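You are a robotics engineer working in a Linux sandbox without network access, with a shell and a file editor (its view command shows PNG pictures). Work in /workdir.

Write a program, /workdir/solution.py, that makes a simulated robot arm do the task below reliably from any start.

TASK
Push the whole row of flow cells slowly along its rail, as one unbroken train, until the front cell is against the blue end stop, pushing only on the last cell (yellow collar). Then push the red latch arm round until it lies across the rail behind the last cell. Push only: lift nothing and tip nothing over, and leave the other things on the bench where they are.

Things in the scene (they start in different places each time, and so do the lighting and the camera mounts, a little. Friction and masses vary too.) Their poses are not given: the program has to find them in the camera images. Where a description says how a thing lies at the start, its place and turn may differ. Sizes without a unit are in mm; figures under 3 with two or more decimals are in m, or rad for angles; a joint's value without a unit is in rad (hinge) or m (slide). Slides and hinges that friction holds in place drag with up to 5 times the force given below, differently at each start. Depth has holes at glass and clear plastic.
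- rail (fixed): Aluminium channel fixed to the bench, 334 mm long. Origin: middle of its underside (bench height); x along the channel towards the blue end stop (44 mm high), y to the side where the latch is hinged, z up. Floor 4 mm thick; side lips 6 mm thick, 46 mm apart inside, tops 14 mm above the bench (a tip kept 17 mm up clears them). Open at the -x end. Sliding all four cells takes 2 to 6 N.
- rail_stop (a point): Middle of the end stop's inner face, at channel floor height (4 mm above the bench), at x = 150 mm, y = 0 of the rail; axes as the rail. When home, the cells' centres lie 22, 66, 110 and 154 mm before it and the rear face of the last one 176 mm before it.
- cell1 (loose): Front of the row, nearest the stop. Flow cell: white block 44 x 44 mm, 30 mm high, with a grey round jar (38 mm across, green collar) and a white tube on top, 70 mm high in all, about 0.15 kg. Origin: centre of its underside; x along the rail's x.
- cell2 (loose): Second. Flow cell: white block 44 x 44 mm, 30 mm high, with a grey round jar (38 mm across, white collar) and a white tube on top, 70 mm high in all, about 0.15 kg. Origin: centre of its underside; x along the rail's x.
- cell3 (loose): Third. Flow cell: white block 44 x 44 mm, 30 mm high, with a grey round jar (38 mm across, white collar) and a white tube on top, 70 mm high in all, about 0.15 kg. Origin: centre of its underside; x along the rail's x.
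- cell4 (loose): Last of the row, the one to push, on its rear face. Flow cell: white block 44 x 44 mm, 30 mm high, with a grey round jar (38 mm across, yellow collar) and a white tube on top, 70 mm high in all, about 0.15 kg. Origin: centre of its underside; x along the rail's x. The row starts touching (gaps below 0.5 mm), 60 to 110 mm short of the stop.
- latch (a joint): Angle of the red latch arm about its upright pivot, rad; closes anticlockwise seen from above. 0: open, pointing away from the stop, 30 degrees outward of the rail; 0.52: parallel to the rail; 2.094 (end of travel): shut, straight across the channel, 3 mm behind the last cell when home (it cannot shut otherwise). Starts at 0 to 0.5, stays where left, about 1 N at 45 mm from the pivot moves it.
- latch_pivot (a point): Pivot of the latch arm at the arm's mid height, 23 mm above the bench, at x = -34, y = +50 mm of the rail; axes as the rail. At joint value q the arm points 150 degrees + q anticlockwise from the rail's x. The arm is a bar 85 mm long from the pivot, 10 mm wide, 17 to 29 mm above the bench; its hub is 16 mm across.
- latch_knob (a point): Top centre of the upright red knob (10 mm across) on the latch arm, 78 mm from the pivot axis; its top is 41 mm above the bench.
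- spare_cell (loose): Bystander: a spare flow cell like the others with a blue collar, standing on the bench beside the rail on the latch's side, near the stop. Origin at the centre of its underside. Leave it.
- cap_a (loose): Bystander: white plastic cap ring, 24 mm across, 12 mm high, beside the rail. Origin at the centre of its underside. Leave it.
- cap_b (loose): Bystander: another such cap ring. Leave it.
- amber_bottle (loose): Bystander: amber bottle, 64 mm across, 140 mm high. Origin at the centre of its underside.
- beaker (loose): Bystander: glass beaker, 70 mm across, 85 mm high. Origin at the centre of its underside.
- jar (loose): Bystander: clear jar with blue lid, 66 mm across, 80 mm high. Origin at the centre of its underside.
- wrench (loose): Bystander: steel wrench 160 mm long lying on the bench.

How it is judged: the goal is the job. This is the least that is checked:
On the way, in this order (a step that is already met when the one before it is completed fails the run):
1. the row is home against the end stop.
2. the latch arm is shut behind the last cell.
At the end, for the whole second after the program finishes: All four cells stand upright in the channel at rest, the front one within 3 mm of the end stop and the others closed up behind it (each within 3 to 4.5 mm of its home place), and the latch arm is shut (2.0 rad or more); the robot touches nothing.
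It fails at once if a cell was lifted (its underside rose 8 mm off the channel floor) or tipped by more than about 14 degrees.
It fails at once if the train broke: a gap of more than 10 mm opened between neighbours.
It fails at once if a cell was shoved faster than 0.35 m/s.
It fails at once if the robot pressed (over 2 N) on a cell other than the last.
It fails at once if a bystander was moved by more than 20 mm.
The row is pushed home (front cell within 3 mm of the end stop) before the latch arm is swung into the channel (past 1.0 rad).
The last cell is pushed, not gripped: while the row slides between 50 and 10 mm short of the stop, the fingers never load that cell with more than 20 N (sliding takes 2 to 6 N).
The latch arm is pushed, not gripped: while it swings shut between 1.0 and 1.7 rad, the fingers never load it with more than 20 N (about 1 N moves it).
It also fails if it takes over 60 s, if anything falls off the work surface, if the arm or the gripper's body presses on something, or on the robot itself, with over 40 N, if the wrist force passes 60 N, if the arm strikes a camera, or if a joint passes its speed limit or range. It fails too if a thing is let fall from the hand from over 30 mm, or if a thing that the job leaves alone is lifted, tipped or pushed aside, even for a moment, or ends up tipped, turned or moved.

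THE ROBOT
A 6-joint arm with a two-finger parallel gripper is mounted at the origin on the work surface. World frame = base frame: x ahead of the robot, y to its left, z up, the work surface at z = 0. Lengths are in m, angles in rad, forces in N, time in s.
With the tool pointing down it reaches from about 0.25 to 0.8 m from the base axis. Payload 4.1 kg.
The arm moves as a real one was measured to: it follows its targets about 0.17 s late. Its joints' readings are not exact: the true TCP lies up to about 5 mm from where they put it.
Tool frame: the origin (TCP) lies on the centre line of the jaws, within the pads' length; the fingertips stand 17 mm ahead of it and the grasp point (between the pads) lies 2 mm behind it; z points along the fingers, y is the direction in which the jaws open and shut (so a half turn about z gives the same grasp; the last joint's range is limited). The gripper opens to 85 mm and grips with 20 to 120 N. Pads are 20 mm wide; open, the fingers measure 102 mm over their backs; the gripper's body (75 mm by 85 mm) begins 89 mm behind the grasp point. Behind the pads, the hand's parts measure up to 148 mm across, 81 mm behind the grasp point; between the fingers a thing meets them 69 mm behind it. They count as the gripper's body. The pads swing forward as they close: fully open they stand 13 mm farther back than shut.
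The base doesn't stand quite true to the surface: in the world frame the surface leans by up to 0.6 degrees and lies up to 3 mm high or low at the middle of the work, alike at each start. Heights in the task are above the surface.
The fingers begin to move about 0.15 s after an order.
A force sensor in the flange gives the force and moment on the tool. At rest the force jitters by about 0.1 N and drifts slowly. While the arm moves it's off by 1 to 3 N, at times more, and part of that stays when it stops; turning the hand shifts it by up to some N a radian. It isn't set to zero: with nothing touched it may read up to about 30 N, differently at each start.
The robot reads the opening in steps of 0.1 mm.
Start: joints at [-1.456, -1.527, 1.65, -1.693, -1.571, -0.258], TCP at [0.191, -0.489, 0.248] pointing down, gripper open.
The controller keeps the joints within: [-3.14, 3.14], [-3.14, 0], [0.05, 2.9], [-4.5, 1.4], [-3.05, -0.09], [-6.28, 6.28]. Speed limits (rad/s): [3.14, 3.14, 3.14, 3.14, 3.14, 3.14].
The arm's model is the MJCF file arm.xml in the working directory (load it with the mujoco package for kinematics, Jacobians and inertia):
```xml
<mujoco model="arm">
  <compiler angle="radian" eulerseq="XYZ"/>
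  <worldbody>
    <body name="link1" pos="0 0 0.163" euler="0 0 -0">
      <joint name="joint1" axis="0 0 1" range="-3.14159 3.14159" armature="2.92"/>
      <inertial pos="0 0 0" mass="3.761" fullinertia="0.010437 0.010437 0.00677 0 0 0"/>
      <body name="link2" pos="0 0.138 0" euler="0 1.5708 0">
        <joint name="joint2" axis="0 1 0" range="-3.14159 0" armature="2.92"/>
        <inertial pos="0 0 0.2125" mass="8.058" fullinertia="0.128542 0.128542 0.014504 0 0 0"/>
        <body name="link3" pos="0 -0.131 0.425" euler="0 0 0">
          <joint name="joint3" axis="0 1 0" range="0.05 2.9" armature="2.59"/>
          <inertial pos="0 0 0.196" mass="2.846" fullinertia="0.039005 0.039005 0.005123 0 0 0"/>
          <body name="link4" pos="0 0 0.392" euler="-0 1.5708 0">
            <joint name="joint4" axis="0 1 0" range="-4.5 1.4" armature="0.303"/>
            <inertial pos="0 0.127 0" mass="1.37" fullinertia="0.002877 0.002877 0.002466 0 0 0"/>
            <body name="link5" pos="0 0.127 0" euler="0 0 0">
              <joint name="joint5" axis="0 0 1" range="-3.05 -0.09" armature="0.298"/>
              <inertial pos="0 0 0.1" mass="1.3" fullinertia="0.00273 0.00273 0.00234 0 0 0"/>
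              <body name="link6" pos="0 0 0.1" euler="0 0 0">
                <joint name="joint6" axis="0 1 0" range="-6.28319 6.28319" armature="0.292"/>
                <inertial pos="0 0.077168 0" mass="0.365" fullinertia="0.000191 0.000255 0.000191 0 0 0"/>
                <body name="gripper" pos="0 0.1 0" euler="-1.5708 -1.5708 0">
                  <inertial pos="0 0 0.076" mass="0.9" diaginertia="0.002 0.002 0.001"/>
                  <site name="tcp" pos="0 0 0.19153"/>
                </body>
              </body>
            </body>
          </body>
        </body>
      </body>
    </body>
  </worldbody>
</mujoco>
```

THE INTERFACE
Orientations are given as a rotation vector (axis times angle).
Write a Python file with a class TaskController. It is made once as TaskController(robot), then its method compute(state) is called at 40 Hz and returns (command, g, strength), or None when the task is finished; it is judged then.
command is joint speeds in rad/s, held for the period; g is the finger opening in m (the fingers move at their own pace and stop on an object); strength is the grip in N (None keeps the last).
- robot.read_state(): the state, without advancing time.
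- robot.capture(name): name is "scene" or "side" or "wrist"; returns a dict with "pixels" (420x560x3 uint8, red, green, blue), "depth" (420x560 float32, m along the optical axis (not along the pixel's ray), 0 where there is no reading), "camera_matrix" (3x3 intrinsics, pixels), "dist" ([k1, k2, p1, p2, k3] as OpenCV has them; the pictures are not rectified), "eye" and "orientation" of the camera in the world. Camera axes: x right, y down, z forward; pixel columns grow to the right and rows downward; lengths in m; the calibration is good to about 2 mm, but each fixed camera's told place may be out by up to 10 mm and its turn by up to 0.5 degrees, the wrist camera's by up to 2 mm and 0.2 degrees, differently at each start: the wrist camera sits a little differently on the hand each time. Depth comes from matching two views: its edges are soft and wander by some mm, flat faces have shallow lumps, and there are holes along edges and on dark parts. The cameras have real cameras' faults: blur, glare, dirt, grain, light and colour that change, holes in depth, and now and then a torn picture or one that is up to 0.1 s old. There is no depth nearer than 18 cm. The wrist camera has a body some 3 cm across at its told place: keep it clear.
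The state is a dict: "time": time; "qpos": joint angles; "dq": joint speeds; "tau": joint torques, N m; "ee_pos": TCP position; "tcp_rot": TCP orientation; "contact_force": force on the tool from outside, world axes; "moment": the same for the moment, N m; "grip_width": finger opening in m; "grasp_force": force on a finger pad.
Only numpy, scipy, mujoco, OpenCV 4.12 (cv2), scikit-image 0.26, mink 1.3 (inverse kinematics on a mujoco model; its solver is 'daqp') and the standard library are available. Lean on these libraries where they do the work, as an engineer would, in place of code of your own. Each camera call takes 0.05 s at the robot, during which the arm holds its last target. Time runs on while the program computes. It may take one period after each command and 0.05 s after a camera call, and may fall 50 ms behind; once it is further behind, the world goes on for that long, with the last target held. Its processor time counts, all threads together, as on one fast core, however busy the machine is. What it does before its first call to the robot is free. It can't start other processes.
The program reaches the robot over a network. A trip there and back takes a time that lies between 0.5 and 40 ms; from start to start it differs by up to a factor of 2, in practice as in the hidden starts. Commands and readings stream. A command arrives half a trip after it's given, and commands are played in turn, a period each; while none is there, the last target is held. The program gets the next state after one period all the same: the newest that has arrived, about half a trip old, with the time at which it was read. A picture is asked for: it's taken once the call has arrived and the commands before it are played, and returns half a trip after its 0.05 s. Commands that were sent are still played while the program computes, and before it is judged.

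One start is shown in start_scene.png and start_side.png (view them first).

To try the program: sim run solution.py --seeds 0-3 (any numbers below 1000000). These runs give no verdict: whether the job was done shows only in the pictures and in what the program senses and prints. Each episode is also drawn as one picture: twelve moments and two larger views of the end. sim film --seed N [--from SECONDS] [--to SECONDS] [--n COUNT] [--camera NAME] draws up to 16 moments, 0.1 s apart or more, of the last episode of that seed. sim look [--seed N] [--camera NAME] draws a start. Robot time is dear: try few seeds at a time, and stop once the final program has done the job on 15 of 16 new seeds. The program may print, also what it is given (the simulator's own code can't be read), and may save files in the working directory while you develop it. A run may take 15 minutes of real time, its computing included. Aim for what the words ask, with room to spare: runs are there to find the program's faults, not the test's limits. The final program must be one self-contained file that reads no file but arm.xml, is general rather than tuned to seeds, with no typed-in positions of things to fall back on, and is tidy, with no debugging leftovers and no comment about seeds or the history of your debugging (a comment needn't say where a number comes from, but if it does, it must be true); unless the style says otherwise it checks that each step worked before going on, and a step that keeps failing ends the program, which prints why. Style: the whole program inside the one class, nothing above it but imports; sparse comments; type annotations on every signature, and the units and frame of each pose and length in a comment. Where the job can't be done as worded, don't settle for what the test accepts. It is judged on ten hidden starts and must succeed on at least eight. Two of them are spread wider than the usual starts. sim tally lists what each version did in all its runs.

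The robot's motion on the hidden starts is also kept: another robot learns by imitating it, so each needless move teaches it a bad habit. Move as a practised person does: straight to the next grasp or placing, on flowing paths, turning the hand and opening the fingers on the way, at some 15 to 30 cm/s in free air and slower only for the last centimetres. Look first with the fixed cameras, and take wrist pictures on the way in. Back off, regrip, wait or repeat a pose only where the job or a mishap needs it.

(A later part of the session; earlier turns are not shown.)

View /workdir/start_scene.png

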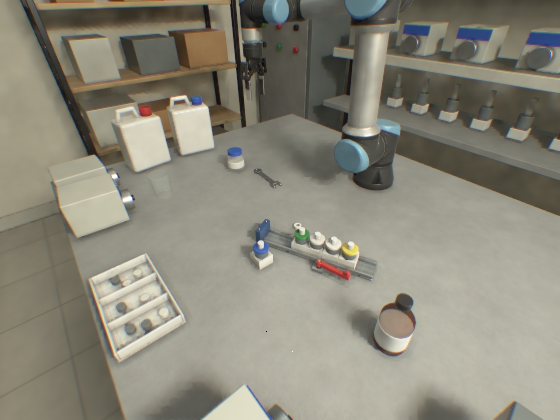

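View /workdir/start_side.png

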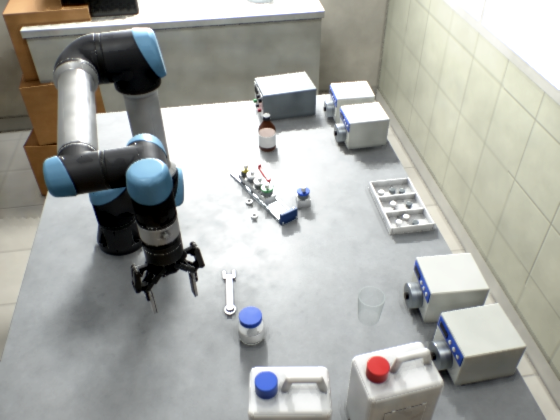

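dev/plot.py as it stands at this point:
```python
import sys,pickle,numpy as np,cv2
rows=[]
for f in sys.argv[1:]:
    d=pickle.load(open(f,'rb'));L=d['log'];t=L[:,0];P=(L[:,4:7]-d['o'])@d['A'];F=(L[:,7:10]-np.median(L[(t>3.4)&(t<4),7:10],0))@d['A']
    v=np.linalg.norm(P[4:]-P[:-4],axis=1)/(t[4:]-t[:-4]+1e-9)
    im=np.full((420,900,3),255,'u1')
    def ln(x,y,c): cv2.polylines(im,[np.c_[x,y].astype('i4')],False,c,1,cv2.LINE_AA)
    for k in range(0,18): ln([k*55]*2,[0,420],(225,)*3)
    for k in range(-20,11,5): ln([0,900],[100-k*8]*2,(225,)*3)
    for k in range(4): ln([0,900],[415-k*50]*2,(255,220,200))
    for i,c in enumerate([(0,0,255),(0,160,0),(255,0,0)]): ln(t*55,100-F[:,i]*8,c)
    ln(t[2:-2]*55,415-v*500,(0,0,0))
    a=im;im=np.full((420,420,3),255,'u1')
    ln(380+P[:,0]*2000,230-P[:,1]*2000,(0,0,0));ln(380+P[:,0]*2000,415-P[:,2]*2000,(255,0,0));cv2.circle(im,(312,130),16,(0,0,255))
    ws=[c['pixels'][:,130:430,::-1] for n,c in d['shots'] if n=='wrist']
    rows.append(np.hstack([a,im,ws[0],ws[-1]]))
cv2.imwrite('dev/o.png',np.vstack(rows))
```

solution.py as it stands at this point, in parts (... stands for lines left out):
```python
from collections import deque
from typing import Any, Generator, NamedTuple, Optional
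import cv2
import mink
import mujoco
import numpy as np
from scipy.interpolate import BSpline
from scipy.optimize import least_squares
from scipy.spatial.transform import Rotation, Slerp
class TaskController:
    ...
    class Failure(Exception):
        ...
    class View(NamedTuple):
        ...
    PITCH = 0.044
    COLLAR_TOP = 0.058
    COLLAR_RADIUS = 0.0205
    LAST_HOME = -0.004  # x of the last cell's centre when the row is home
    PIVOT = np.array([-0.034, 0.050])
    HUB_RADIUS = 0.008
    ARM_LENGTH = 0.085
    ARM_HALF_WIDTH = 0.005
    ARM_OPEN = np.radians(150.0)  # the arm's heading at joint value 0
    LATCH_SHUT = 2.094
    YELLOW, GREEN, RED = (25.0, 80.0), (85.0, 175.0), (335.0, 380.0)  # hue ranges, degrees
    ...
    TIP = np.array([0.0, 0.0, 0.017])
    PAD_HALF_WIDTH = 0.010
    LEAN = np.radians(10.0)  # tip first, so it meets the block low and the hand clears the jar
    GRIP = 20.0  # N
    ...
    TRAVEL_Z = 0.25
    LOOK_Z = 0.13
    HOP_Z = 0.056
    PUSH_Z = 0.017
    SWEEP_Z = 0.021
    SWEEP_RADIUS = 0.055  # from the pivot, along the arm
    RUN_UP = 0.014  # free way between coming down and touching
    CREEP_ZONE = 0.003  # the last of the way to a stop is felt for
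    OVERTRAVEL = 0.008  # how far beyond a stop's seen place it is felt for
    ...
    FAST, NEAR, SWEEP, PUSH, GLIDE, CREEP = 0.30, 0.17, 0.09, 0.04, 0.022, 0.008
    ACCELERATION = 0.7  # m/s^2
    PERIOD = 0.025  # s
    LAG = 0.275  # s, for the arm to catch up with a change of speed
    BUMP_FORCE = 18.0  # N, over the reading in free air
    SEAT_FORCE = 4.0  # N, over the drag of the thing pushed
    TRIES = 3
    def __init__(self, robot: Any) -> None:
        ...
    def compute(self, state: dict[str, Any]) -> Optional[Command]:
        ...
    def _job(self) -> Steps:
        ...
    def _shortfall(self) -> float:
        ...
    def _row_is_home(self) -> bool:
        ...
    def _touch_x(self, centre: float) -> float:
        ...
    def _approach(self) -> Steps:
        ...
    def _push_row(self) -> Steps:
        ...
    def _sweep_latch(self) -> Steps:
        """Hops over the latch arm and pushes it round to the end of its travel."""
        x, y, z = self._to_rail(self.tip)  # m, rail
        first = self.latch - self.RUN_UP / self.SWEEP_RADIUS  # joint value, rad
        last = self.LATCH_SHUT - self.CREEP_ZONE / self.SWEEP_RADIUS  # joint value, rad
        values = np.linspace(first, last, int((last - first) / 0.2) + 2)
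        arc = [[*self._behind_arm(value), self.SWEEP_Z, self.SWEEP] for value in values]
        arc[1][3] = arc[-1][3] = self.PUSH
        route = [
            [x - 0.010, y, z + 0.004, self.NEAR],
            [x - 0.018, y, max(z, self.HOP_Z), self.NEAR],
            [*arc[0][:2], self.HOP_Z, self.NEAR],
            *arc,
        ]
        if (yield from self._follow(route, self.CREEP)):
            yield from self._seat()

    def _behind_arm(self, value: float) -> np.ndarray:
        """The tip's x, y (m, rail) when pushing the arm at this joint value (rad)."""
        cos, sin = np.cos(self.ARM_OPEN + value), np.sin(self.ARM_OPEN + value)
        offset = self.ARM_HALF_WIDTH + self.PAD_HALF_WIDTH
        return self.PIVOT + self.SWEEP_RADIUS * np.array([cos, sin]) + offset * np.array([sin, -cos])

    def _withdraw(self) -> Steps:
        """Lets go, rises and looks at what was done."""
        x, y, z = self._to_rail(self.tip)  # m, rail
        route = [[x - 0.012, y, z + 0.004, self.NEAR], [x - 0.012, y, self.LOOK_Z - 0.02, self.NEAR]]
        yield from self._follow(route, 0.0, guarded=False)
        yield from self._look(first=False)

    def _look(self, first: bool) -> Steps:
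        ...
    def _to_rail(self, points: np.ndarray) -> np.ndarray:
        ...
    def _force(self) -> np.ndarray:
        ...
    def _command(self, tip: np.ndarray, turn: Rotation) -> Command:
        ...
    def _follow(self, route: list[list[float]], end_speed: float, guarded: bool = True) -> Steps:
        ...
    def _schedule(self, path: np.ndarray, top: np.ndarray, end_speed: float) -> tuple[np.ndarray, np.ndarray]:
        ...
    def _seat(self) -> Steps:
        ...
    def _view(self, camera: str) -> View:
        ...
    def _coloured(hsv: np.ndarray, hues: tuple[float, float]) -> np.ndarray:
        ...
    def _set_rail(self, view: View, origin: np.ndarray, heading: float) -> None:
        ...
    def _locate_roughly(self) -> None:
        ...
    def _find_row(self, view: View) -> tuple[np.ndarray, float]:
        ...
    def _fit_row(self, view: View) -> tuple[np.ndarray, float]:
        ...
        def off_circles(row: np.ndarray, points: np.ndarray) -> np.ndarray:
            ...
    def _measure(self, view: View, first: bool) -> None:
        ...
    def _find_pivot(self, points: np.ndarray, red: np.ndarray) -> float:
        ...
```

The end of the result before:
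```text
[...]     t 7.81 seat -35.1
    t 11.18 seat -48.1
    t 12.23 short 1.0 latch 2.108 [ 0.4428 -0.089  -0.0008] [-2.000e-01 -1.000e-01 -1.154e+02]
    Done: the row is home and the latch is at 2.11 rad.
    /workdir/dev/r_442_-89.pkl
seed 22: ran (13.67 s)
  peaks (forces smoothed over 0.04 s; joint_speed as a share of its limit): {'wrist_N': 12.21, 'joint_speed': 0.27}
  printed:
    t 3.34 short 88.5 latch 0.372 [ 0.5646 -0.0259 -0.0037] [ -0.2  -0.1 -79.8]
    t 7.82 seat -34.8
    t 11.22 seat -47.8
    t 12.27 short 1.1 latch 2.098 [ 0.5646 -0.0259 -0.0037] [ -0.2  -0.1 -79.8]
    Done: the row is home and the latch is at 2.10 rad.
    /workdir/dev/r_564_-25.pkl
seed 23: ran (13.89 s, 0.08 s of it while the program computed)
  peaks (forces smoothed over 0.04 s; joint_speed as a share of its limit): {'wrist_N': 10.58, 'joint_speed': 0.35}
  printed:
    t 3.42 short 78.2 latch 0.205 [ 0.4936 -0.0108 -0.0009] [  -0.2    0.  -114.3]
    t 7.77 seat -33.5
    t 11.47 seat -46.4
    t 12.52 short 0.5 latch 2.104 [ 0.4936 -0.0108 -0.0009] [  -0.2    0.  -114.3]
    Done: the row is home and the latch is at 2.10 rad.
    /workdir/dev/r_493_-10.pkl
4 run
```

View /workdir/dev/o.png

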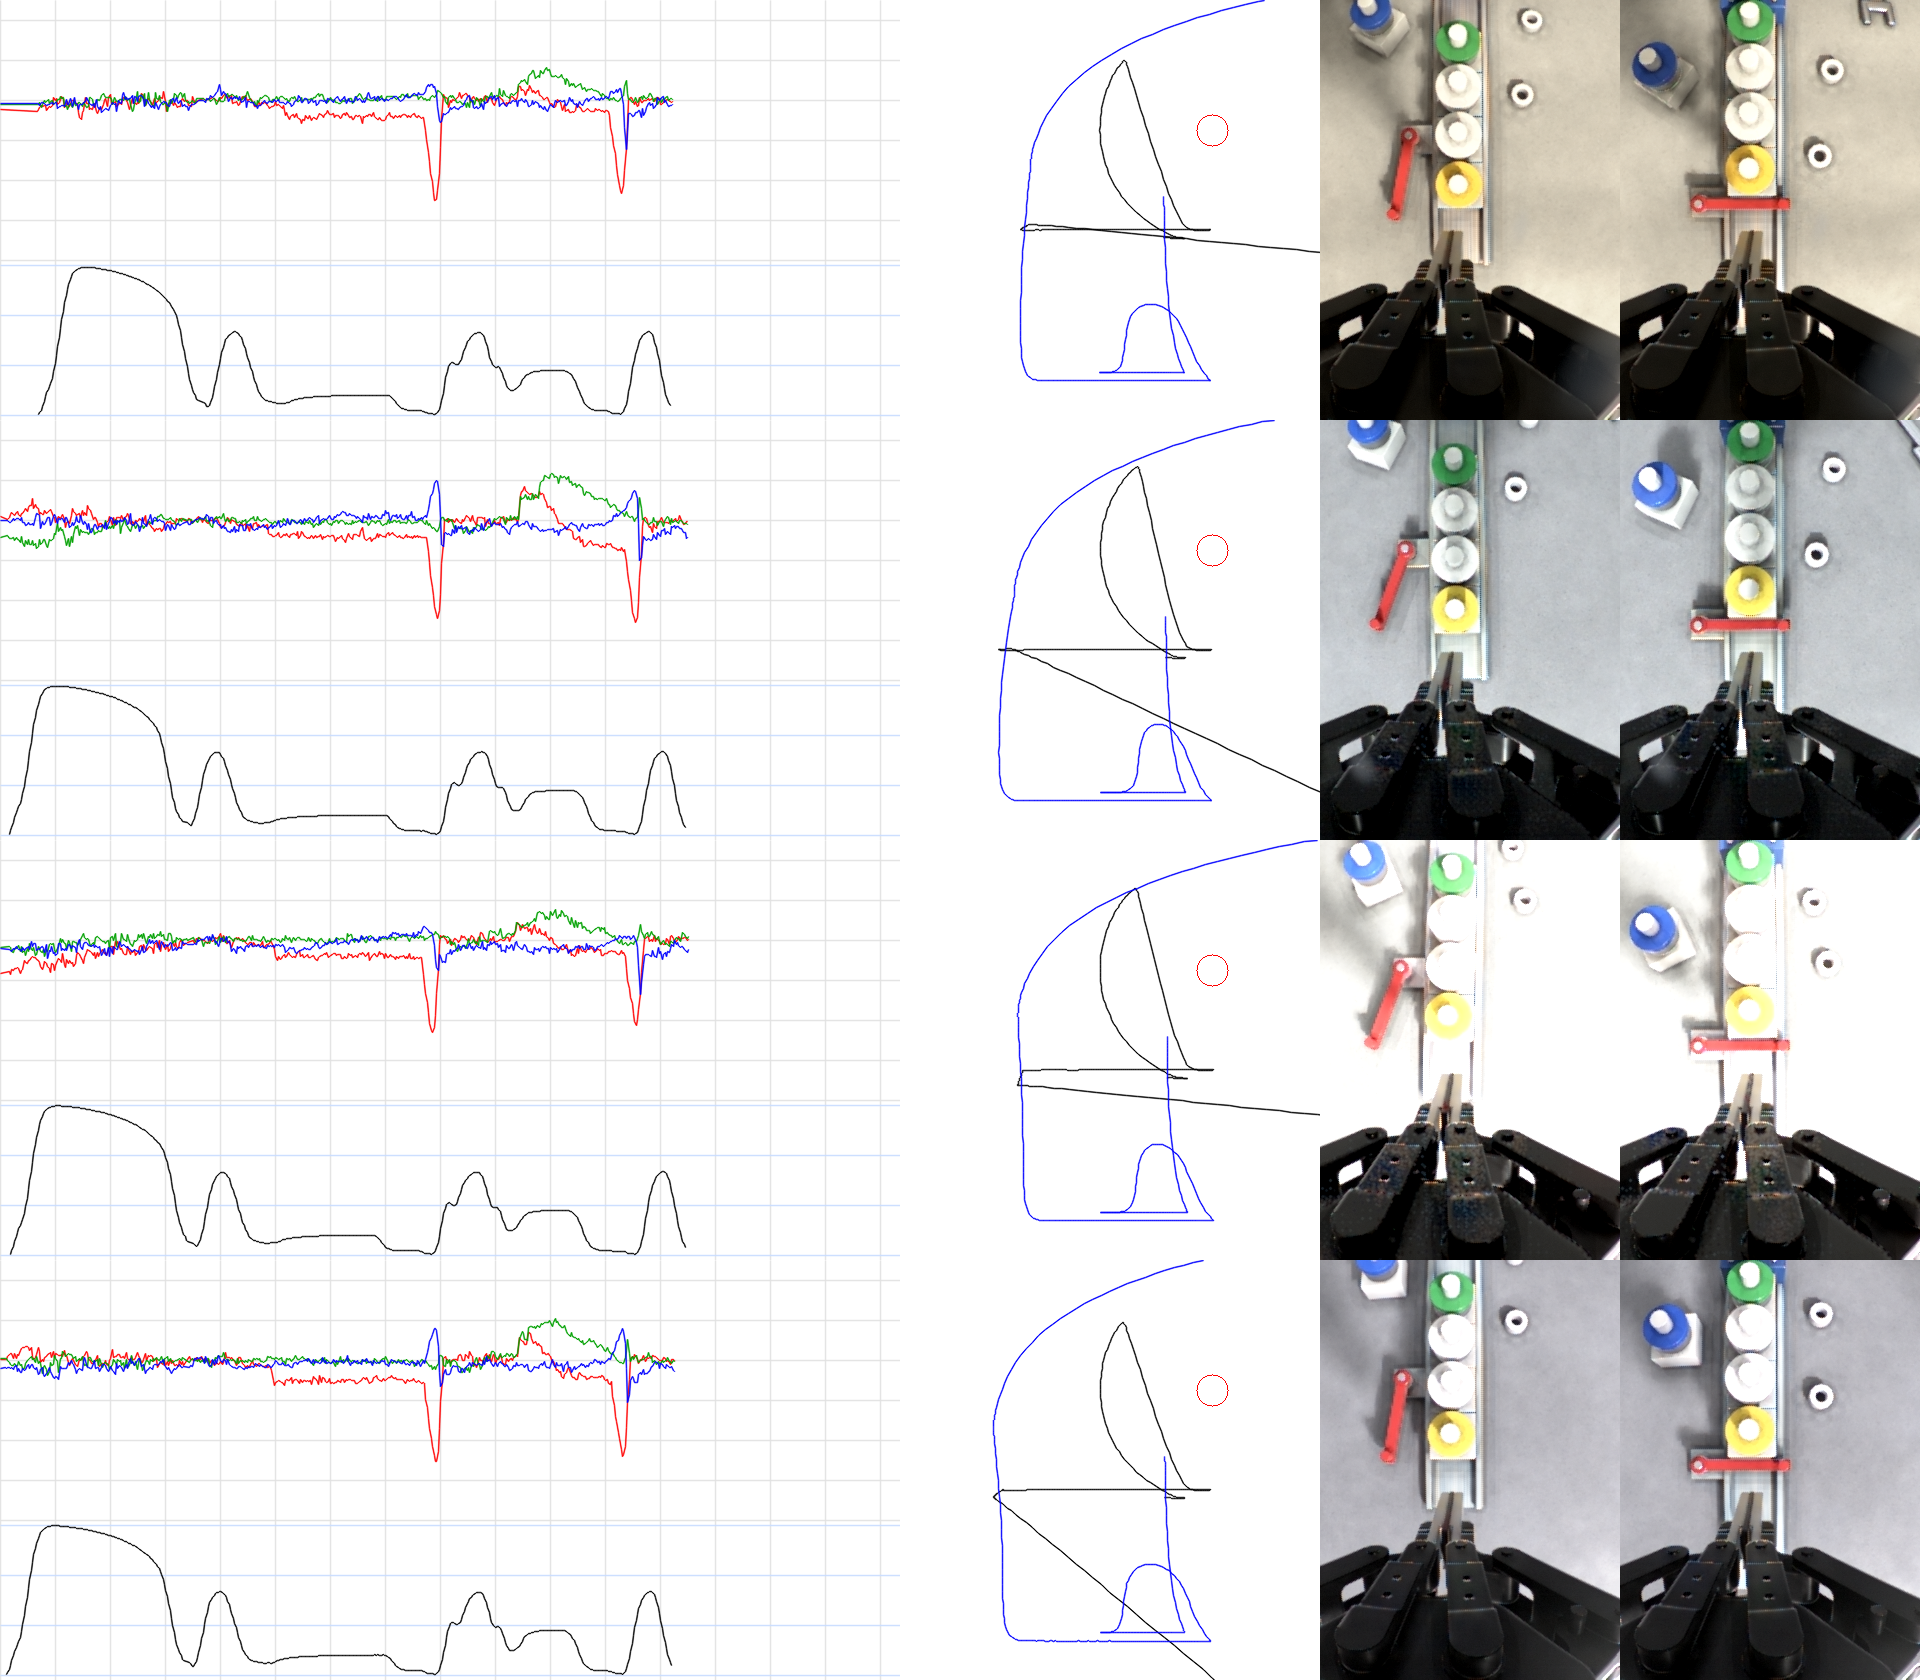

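```bash
cd /workdir; python3 - <<'E'
s=open('solution.py').read()
def rep(a,b):
    global s
    assert s.count(a)==1,a
    s=s.replace(a,b)
rep("""            [x - 0.010, y, z + 0.004, self.NEAR],
""","""            *self._release(),
""")
rep("""        x, y, z = self._to_rail(self.tip)  # m, rail
        route = [[x - 0.012, y, z + 0.004, self.NEAR], [x - 0.012, y, self.LOOK_Z - 0.02, self.NEAR]]
""","""        x, y, _ = self._to_rail(self.tip)  # m, rail
        route = [*self._release(), [x - 0.016, y, self.LOOK_Z - 0.02, self.NEAR]]
""")
rep("""    def _withdraw(self""","""    def _release(self) -> list[list[float]]:
        \"\"\"A route's start (m, rail) that unloads the tip level, so that it drags nothing upward.\"\"\"
        x, y, z = self._to_rail(self.tip)
        return [[x - 0.001, y, z, self.NEAR], [x - 0.012, y, z, self.NEAR]]

    def _withdraw(self""")
open('solution.py','w').write(s)
import pickle,glob
for f in glob.glob('dev/r_*'):
    d=pickle.load(open(f,'rb'));print(f,[n for n,c in d['shots']],d['log'][:3,0])
E
rm dev/r_*; cat solution.py dev/wrap.py > dev/t.py; sim run dev/t.py --seeds 24 | grep -v drawn; python3 dev/plot.py dev/r_*.pkl; cat solution.py
```

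View /workdir/dev/o.png

```text
dev/r_493_-10.pkl ['scene', 'wrist', 'wrist'] [0.     0.1667 0.1917]
dev/r_462_-4.pkl ['scene', 'wrist', 'wrist'] [0.     0.1417 0.1667]
dev/r_442_-89.pkl ['scene', 'wrist', 'wrist'] [0.    0.675 0.7  ]
dev/r_564_-25.pkl ['scene', 'wrist', 'wrist'] [0.     0.0917 0.1167]
seed 24: ran (13.37 s)
  peaks (forces smoothed over 0.04 s; joint_speed as a share of its limit): {'wrist_N': 11.86, 'joint_speed': 0.32}
  printed:
    t 3.39 short 82.7 latch 0.189 [ 0.4803  0.0169 -0.0047] [ -0.1  -0.1 -89.2]
    t 7.44 seat -37.0
    t 10.79 seat -49.9
    t 11.99 short 0.8 latch 2.101 [ 0.4803  0.0169 -0.0047] [ -0.1  -0.1 -89.2]
    Done: the row is home and the latch is at 2.10 rad.
    /workdir/dev/r_480_16.pkl
1 run
from collections import deque
from typing import Any, Generator, NamedTuple, Optional

import cv2
import mink
import mujoco
import numpy as np
from scipy.interpolate import BSpline
from scipy.optimize import least_squares
from scipy.spatial.transform import Rotation, Slerp


class TaskController:
    """Pushes the row of flow cells home with shut fingers, then sweeps the latch shut.

    Units are m, rad, s and N. Frames: "world" is the robot's base frame; "rail" has its origin
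    under the middle of the rail, x towards the end stop, y to the latch's side and z up from the
    bench. The "tip" is the point midway between the ends of the shut fingers.
    """

    Command = tuple[np.ndarray, float, float]  # joint speeds (rad/s), opening (m), grip (N)
    Steps = Generator[Command, None, Any]

    class Failure(Exception):
        """A step did not work."""

    class View(NamedTuple):
        eye: np.ndarray  # m, world
        rays: np.ndarray  # per pixel, world, of unit depth
        points: np.ndarray  # per pixel, m, world; NaN without depth
        height: np.ndarray  # per pixel, m above the bench; NaN without depth
        hsv: np.ndarray  # per pixel, balanced on the bench's grey; hue in degrees
        bench: np.ndarray  # (a, b, c) of the plane z = a x + b y + c, m, world

    # The parts: m and rad, rail frame.
    PITCH = 0.044
    COLLAR_TOP = 0.058
    COLLAR_RADIUS = 0.0205
    LAST_HOME = -0.004  # x of the last cell's centre when the row is home
    PIVOT = np.array([-0.034, 0.050])
    HUB_RADIUS = 0.008
    ARM_LENGTH = 0.085
    ARM_HALF_WIDTH = 0.005
    ARM_OPEN = np.radians(150.0)  # the arm's heading at joint value 0
    LATCH_SHUT = 2.094
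    YELLOW, GREEN, RED = (25.0, 80.0), (85.0, 175.0), (335.0, 380.0)  # hue ranges, degrees

    # The hand: m and rad, tool frame.
    TIP = np.array([0.0, 0.0, 0.017])
    PAD_HALF_WIDTH = 0.010
    LEAN = np.radians(10.0)  # tip first, so it meets the block low and the hand clears the jar
    GRIP = 20.0  # N

    # The tip's route: m, rail frame.
    TRAVEL_Z = 0.25
    LOOK_Z = 0.13
    HOP_Z = 0.056
    PUSH_Z = 0.017
    SWEEP_Z = 0.021
    SWEEP_RADIUS = 0.055  # from the pivot, along the arm
    RUN_UP = 0.014  # free way between coming down and touching
    CREEP_ZONE = 0.003  # the last of the way to a stop is felt for
    OVERTRAVEL = 0.008  # how far beyond a stop's seen place it is felt for

    # Speeds in m/s.
    FAST, NEAR, SWEEP, PUSH, GLIDE, CREEP = 0.30, 0.17, 0.09, 0.04, 0.022, 0.008
    ACCELERATION = 0.7  # m/s^2
    PERIOD = 0.025  # s
    LAG = 0.275  # s, for the arm to catch up with a change of speed
    BUMP_FORCE = 18.0  # N, over the reading in free air
    SEAT_FORCE = 4.0  # N, over the drag of the thing pushed
    TRIES = 3

    def __init__(self, robot: Any) -> None:
        model = mujoco.MjModel.from_xml_path("arm.xml")
        self.robot = robot
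        self.arm = mink.Configuration(model)  # holds the joint targets sent so far
        self.tcp_task = mink.FrameTask("tcp", "site", position_cost=1.0, orientation_cost=0.3)
        self.limits = [
            mink.ConfigurationLimit(model),
            mink.VelocityLimit(model, {model.joint(i).name: 2.2 for i in range(model.njnt)}),
        ]
        self.state: dict[str, Any] = {}
        self.forces: deque[np.ndarray] = deque(maxlen=7)  # the latest readings, N, world
        self.free_force = np.zeros(3)  # N, world
        self.tip = np.zeros(3)  # commanded, m, world
        self.turn = Rotation.identity()  # commanded, tool to world
        self.speed = 0.0  # commanded, m/s
        self.origin = np.zeros(3)  # of the rail, m, world
        self.axes = Rotation.identity()  # rail to world
        self.last_x = 0.0  # the last cell's centre, m, rail
        self.latch = 0.0  # joint value, rad
        self.steps = self._job()

    def compute(self, state: dict[str, Any]) -> Optional[Command]:
        self.state = state
        self.forces.append(np.asarray(state["contact_force"]))
        try:
            return next(self.steps, None)
        except self.Failure as failure:
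            print(f"Stopped: {failure}.")
            return None

    # The job

    def _job(self) -> Steps:
        self.arm.update(np.asarray(self.state["qpos"]))
        self.turn = Rotation.from_rotvec(self.state["tcp_rot"])
        self.tip = self.state["ee_pos"] + self.turn.apply(self.TIP)  # m, world
        self.free_force = self.forces[-1]

        self._locate_roughly()
        yield from self._approach()
        yield from self._look(first=True)

        for _ in range(self.TRIES):
            if (yield from self._push_row()):
                break
            yield from self._withdraw()
            if self._row_is_home():
                break
        else:
            raise self.Failure(f"the row stays {self._shortfall() * 1e3:.0f} mm short of the stop")

        for _ in range(self.TRIES):
            yield from self._sweep_latch()
            yield from self._withdraw()
            if not self._row_is_home():
                raise self.Failure(f"the row is {self._shortfall() * 1e3:.0f} mm off the stop")
            if self.latch > self.LATCH_SHUT - 0.06:
                print(f"Done: the row is home and the latch is at {self.latch:.2f} rad.")
                return
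        raise self.Failure(f"the latch will not shut beyond {self.latch:.2f} rad")

    def _shortfall(self) -> float:
        """The row's way to the stop, m."""
        return self.LAST_HOME - self.last_x

    def _row_is_home(self) -> bool:
        return abs(self._shortfall()) < 0.003

    def _touch_x(self, centre: float) -> float:
        """The tip's x when touching the rear of a cell with this centre x; both m, rail."""
        return centre - self.PITCH / 2 - self.PAD_HALF_WIDTH

    def _approach(self) -> Steps:
        """Flies over the bystanders and starts down behind the last cell."""
        x = self._touch_x(self.last_x) - self.RUN_UP  # m, rail
        route = [[x, 0.0, self.TRAVEL_Z, self.FAST], [x, 0.0, self.LOOK_Z, self.NEAR]]
        if not (yield from self._follow(route, self.GLIDE)):
            raise self.Failure("the hand met something on its way to the rail")

    def _push_row(self) -> Steps:
        """Returns whether the row was felt to meet the stop at the place where the stop is."""
        start, home = self._touch_x(self.last_x), self._touch_x(self.LAST_HOME)  # m, rail
        end = max(home - self.CREEP_ZONE, start + 0.001)  # m, rail
        route = [
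            [start - self.RUN_UP, 0.0, 0.075, self.NEAR],
            [start - self.RUN_UP, 0.0, 0.045, self.NEAR],
            [start - self.RUN_UP, 0.0, self.PUSH_Z, self.PUSH],
            [start - 0.002, 0.0, self.PUSH_Z, self.GLIDE],
            [start, 0.0, self.PUSH_Z, self.GLIDE],
            [min(start + 0.012, (start + end) / 2), 0.0, self.PUSH_Z, self.PUSH],
            [end, 0.0, self.PUSH_Z, self.PUSH],
        ]
        if not (yield from self._follow(route, self.CREEP)):
            return False
        met = yield from self._seat()
        return met is not None and met > home - 0.002

    def _sweep_latch(self) -> Steps:
        """Hops over the latch arm and pushes it round to the end of its travel."""
        x, y, z = self._to_rail(self.tip)  # m, rail
        first = self.latch - self.RUN_UP / self.SWEEP_RADIUS  # joint value, rad
        last = self.LATCH_SHUT - self.CREEP_ZONE / self.SWEEP_RADIUS  # joint value, rad
        values = np.linspace(first, last, int((last - first) / 0.2) + 2)
        arc = [[*self._behind_arm(value), self.SWEEP_Z, self.SWEEP] for value in values]
        arc[1][3] = arc[-1][3] = self.PUSH
        route = [
            *self._release(),
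            [x - 0.018, y, max(z, self.HOP_Z), self.NEAR],
            [*arc[0][:2], self.HOP_Z, self.NEAR],
            *arc,
        ]
        if (yield from self._follow(route, self.CREEP)):
            yield from self._seat()

    def _behind_arm(self, value: float) -> np.ndarray:
        """The tip's x, y (m, rail) when pushing the arm at this joint value (rad)."""
        cos, sin = np.cos(self.ARM_OPEN + value), np.sin(self.ARM_OPEN + value)
        offset = self.ARM_HALF_WIDTH + self.PAD_HALF_WIDTH
        return self.PIVOT + self.SWEEP_RADIUS * np.array([cos, sin]) + offset * np.array([sin, -cos])

    def _release(self) -> list[list[float]]:
        """A route's start (m, rail) that unloads the tip level, so that it drags nothing upward."""
        x, y, z = self._to_rail(self.tip)
        return [[x - 0.001, y, z, self.NEAR], [x - 0.012, y, z, self.NEAR]]

    def _withdraw(self) -> Steps:
        """Lets go, rises and looks at what was done."""
        x, y, _ = self._to_rail(self.tip)  # m, rail
        route = [*self._release(), [x - 0.016, y, self.LOOK_Z - 0.02, self.NEAR]]
        yield from self._follow(route, 0.0, guarded=False)
        yield from self._look(first=False)

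    def _look(self, first: bool) -> Steps:
        """Measures with the wrist camera, gliding on down once the lagging arm has slowed."""
        x, _, z = self._to_rail(self.tip)  # m, rail
        others = [(x, 0.03, z + 0.02), (x + 0.02, -0.03, z + 0.03), (x - 0.02, -0.01, z + 0.06)]
        while True:
            for _ in range(round(self.LAG / self.PERIOD)):
                yield self._command(self.tip - [0.0, 0.0, self.speed * self.PERIOD], self.turn)
            self.free_force = np.median(self.forces, axis=0)
            try:
                self._measure(self._view("wrist"), first)
                return
            except self.Failure:
                if not others:
                    raise
            # Dirt and glare hide other things from another viewpoint.
            viewpoint = np.array(others.pop(0))  # m, rail
            middle = (viewpoint + self._to_rail(self.tip)) / 2
            self.speed = 0.0
            yield from self._follow([[*middle, self.NEAR], [*viewpoint, self.NEAR]], 0.0)

    # Motion

    def _to_rail(self, points: np.ndarray) -> np.ndarray:
        """Points in m, from the world frame to the rail frame."""
        return (points - self.origin) @ self.axes.as_matrix()

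    def _force(self) -> np.ndarray:
        """The force on the tool without single spikes; N, world."""
        return np.median(list(self.forces)[-3:], axis=0)

    def _command(self, tip: np.ndarray, turn: Rotation) -> Command:
        """One period's command towards a tip position (m, world) and a turn (tool to world)."""
        self.tip, self.turn = tip, turn
        self.tcp_task.set_target(mink.SE3.from_rotation_and_translation(
            mink.SO3.from_matrix(turn.as_matrix()), tip - turn.apply(self.TIP)))
        speeds = mink.solve_ik(self.arm, [self.tcp_task], self.PERIOD, "daqp", 1e-8, limits=self.limits)
        self.arm.integrate_inplace(speeds, self.PERIOD)
        if np.linalg.norm(self.tcp_task.compute_error(self.arm)[:3]) > 0.02:
            raise self.Failure("the route is out of the arm's reach")
        return speeds, 0.0, self.GRIP

    def _follow(self, route: list[list[float]], end_speed: float, guarded: bool = True) -> Steps:
        """Flows along a route with rounded corners, turning the hand into line with the rail.

        Rows are x, y, z of the tip (m, rail) and the top speed there (m/s, as is end_speed).
        Returns False if the hand bumped into something.
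        """
        control = np.array([[*self._to_rail(self.tip), route[0][3]], *route])
        spans = len(control) - 2
        knots = np.r_[0, 0, np.arange(spans + 1), spans, spans]
        samples = BSpline(knots, control, 2)(np.linspace(0, spans, 80 * spans))
        path = self.origin + self.axes.apply(samples[:, :3])  # m, world
        times, lengths = self._schedule(path, samples[:, 3], end_speed)

        lined_up = self.axes * Rotation.from_euler("xy", [np.pi, -self.LEAN])  # tool to world
        ticks = np.linspace(0.0, times[-1], max(round(times[-1] / self.PERIOD), 1) + 1)[1:]
        tips = np.column_stack([np.interp(ticks, times, column) for column in path.T])
        share = np.interp(ticks, times, lengths / lengths[-1])
        turns = Slerp([0, 1], Rotation.concatenate([self.turn, lined_up]))(share)
        for tip, turn in zip(tips, turns):
            if guarded and np.linalg.norm(self._force() - self.free_force) > self.BUMP_FORCE:
                self.speed = 0.0
                return False
            yield self._command(tip, turn)
        self.speed = end_speed
        return True

    def _schedule(self, path: np.ndarray, top: np.ndarray, end_speed: float) -> tuple[np.ndarray, np.ndarray]:
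        """Time (s) and way covered (m) at each point of a path (m, world) with top speeds (m/s)."""
        steps = np.maximum(np.linalg.norm(np.diff(path, axis=0), axis=1), 1e-9)
        lengths = np.r_[0.0, np.cumsum(steps)]
        bend = np.linalg.norm(np.gradient(np.gradient(path, lengths, axis=0), lengths, axis=0), axis=1)
        squared = np.minimum(top ** 2, self.ACCELERATION / np.maximum(bend, 1e-6))
        squared[[0, -1]] = self.speed ** 2, end_speed ** 2
        gain = 2 * self.ACCELERATION * lengths
        squared = np.minimum.accumulate(squared - gain) + gain
        squared = np.minimum.accumulate((squared + gain)[::-1])[::-1] - gain
        speeds = np.sqrt(np.maximum(squared, 1e-10))
        return np.r_[0.0, np.cumsum(2 * steps / (speeds[1:] + speeds[:-1]))], lengths

    def _seat(self) -> Steps:
        """Creeps along the rail until the force rises; returns the tip's x there (m, rail) or None."""
        ahead = self.axes.apply([1.0, 0.0, 0.0])  # world
        drag = self._force()  # N, world
        step = self.CREEP * self.PERIOD  # m
        self.speed = 0.0
        for tick in range(round((self.CREEP_ZONE + self.OVERTRAVEL) / step)):
            if tick * self.PERIOD <= self.LAG:
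                drag = np.median(self.forces, axis=0)
            elif (drag - self._force()) @ ahead > self.SEAT_FORCE:
                return self._to_rail(self.state["ee_pos"] + self.turn.apply(self.TIP))[0]
            yield self._command(self.tip + step * ahead, self.turn)
        return None

    # Vision

    def _view(self, camera: str) -> View:
        """Takes a picture and fits the bench's plane to it; lengths in m, world."""
        shot = self.robot.capture(camera)
        rows, columns = shot["depth"].shape
        grid = np.dstack(np.meshgrid(np.arange(1.5, columns, 4), np.arange(1.5, rows, 4)))
        flat = cv2.undistortPoints(grid.reshape(-1, 1, 2), np.array(shot["camera_matrix"]), np.array(shot["dist"]))
        rays = Rotation.from_rotvec(shot["orientation"]).apply(np.c_[flat[:, 0], np.ones(len(flat))])
        rays = cv2.resize(rays.reshape(*grid.shape[:2], 3).astype(np.float32), (columns, rows))
        eye = np.asarray(shot["eye"], np.float32)
        points = eye + rays * np.where(shot["depth"] > 0, shot["depth"], np.float32("nan"))[..., None]

        sparse, colours = points[::5, ::5], shot["pixels"][::5, ::5]
        low = (np.abs(sparse[..., 2]) < 0.03) & (np.hypot(sparse[..., 0], sparse[..., 1]) < 0.9)
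        if low.sum() < 300:
            raise self.Failure(f"the {camera} camera does not see the bench")
        design, z = np.c_[sparse[low][:, :2], np.ones(low.sum())], sparse[low][:, 2]
        keep = np.ones(len(z), bool)
        for _ in range(4):
            bench = np.linalg.lstsq(design[keep], z[keep], rcond=None)[0].astype(np.float32)
            error = np.abs(z - design @ bench)
            keep = error <= 3 * np.median(error)
        height = points[..., 2] - bench[0] * points[..., 0] - bench[1] * points[..., 1] - bench[2]

        grey = np.maximum(np.median(colours[low], axis=0), 1.0).astype(np.float32)
        balanced = cv2.GaussianBlur(shot["pixels"], (0, 0), 0.8) / grey
        return self.View(eye, rays, points, height, cv2.cvtColor(balanced, cv2.COLOR_RGB2HSV), bench)

    @staticmethod
    def _coloured(hsv: np.ndarray, hues: tuple[float, float]) -> np.ndarray:
        return ((hsv[..., 0] - hues[0]) % 360 < hues[1] - hues[0]) & (hsv[..., 1] > 0.27)

    def _set_rail(self, view: View, origin: np.ndarray, heading: float) -> None:
        """Lays the rail frame on the bench at origin (x, y; m, world) and heading (rad, world)."""
        up = np.array([-view.bench[0], -view.bench[1], 1.0])
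        self.origin = np.r_[origin, view.bench @ np.r_[origin, 1.0]]
        self.axes = Rotation.align_vectors(
            [up, [np.cos(heading), np.sin(heading), 0.0]], [[0, 0, 1], [1, 0, 0]], [np.inf, 1.0])[0]

    def _locate_roughly(self) -> None:
        """Sets a provisional rail frame, under the last cell, from a fixed camera."""
        for camera in ("scene", "side") * self.TRIES:
            try:
                view = self._view(camera)
                self._set_rail(view, *self._find_row(view))
                return
            except self.Failure:
                continue
        raise self.Failure("neither fixed camera shows the row of cells")

    def _find_row(self, view: View) -> tuple[np.ndarray, float]:
        """The yellow collar's x, y (m, world) and the heading (rad, world) of the row before it."""
        tops = (view.height > 0.043) & (view.height < 0.082)  # jars and tubes, m above the bench
        tops &= np.hypot(view.points[..., 0], view.points[..., 1]) < 0.9
        points, hsv = view.points[tops][:, :2], view.hsv[tops]
        yellow = np.zeros(tops.shape, np.uint8)
        yellow[tops] = self._coloured(hsv, self.YELLOW)
        labels = cv2.connectedComponents(cv2.dilate(yellow, None))[1][tops] * yellow[tops]
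        strength = np.bincount(labels, weights=hsv[:, 1] ** 2, minlength=1)[1:]
        headings = np.radians(np.arange(360.0))
        for label in np.argsort(-strength)[:4] + 1:
            if (labels == label).sum() < 12:
                continue
            centre = points[labels == label].mean(axis=0)
            near = points[np.linalg.norm(points - centre, axis=1) < 4 * self.PITCH] - centre
            near = near[::len(near) // 500 + 1]
            along = near @ np.array([np.cos(headings), np.sin(headings)])
            across = near @ np.array([-np.sin(headings), np.cos(headings)])
            best = np.argmax(((along > self.PITCH / 2) * np.exp(-(across / 0.02) ** 2)).sum(axis=0))
            cells = np.round(along[np.abs(across[:, best]) < self.PITCH / 2, best] / self.PITCH)
            if all((cells == index).sum() >= 5 for index in range(4)):
                return centre.astype(float), headings[best]
        raise self.Failure("no row of cells with a yellow collar at its end is in sight")

    def _fit_row(self, view: View) -> tuple[np.ndarray, float]:
        """Fits four circles to the collars; returns the last one's x, y (m) and the heading (rad), world."""
        centre, heading = self._find_row(view)
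        tops = cv2.medianBlur((view.height > self.COLLAR_TOP - 0.006).astype(np.uint8), 3)
        pixels = np.vstack(cv2.findContours(tops, cv2.RETR_EXTERNAL, cv2.CHAIN_APPROX_NONE)[0])[::2, 0]
        rays = view.rays[pixels[:, 1], pixels[:, 0]]
        level = view.bench @ np.r_[centre, 1.0] + self.COLLAR_TOP  # m, world
        outline = view.eye[:2] + rays[:, :2] * ((level - view.eye[2]) / rays[:, 2:])  # m, world

        def off_circles(row: np.ndarray, points: np.ndarray) -> np.ndarray:
            centres = row[:2] + np.outer(np.arange(4) * self.PITCH, [np.cos(row[2]), np.sin(row[2])])
            return np.linalg.norm(points[:, None] - centres, axis=2).min(axis=1) - self.COLLAR_RADIUS

        guess = np.r_[centre, heading]
        outline = outline[np.abs(off_circles(guess, outline)) < 0.010]
        if len(outline) < 80:
            raise self.Failure("too little of the collars is in sight")
        fit = least_squares(off_circles, guess, args=(outline,), loss="cauchy", f_scale=0.0015,
                            x_scale=[0.001, 0.001, 0.01], max_nfev=15)
        if np.mean(np.abs(fit.fun) < 0.002) < 0.7:
            raise self.Failure("the collars do not look like a closed row")
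        return fit.x[:2], fit.x[2]

    def _measure(self, view: View, first: bool) -> None:
        """Updates the row's place and the latch's angle; the first look also fixes the rail frame."""
        centre, heading = self._fit_row(view)  # m and rad, world
        band = (view.height > 0.022) & (view.height < 0.045)  # the latch's heights, m above the bench
        red = self._coloured(view.hsv[band], self.RED)
        if first:
            self._set_rail(view, centre, heading)
            shift = self._find_pivot(self._to_rail(view.points[band])[:, :2], red) - self.PIVOT[0]
            self._set_rail(view, centre + shift * np.array([np.cos(heading), np.sin(heading)]), heading)
        self.last_x = self._to_rail(np.r_[centre, self.origin[2]])[0]
        if first and not 0.04 < self._shortfall() < 0.135:
            raise self.Failure("the row and the latch do not fit the rail")

        arm = self._to_rail(view.points[band][red])[:, :2] - self.PIVOT  # m, rail axes, from the pivot
        reach = np.linalg.norm(arm, axis=1)
        arm = arm[(reach > 0.035) & (reach < self.ARM_LENGTH)]
        if len(arm) < 40:
            raise self.Failure("the latch arm is not in sight")
        values = (np.arctan2(arm[:, 1], arm[:, 0]) - self.ARM_OPEN + 1.0) % (2 * np.pi) - 1.0
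        self.latch = float(np.median(values))

    def _find_pivot(self, points: np.ndarray, red: np.ndarray) -> float:
        """The open latch's pivot x, from x, y of the points at its height; m, rail axes at the last cell."""
        beside = (points[:, 1] > 0.033) & (points[:, 1] < 0.12) & (np.abs(points[:, 0] - 0.02) < 0.12)
        if (beside & red).sum() < 100:
            raise self.Failure("the latch arm is not in sight")
        line = cv2.fitLine(points[beside & red].astype(np.float32), cv2.DIST_L2, 0, 0.01, 0.01).ravel()
        axis, middle = line[:2] * np.sign(line[0]), line[2:]  # the axis points at the hub
        along, across = (points[beside] - middle) @ axis, (points[beside] - middle) @ [-axis[1], axis[0]]
        on_arm = (np.abs(across) < self.ARM_HALF_WIDTH) & (np.abs(along) < 0.07)
        if on_arm.sum() < 100:
            raise self.Failure("the latch arm is not a straight bar")
        free_end, hub_end = np.percentile(along[on_arm], [0.5, 99.5])
        pivot = middle + axis * (free_end + self.ARM_LENGTH + hub_end - self.HUB_RADIUS) / 2
        length_error = hub_end - free_end - self.ARM_LENGTH - self.HUB_RADIUS
        if abs(length_error) > 0.006 or abs(pivot[1] - self.PIVOT[1]) > 0.005:
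            raise self.Failure("the latch arm's size or place is not as it should be")
        return float(pivot[0])
```

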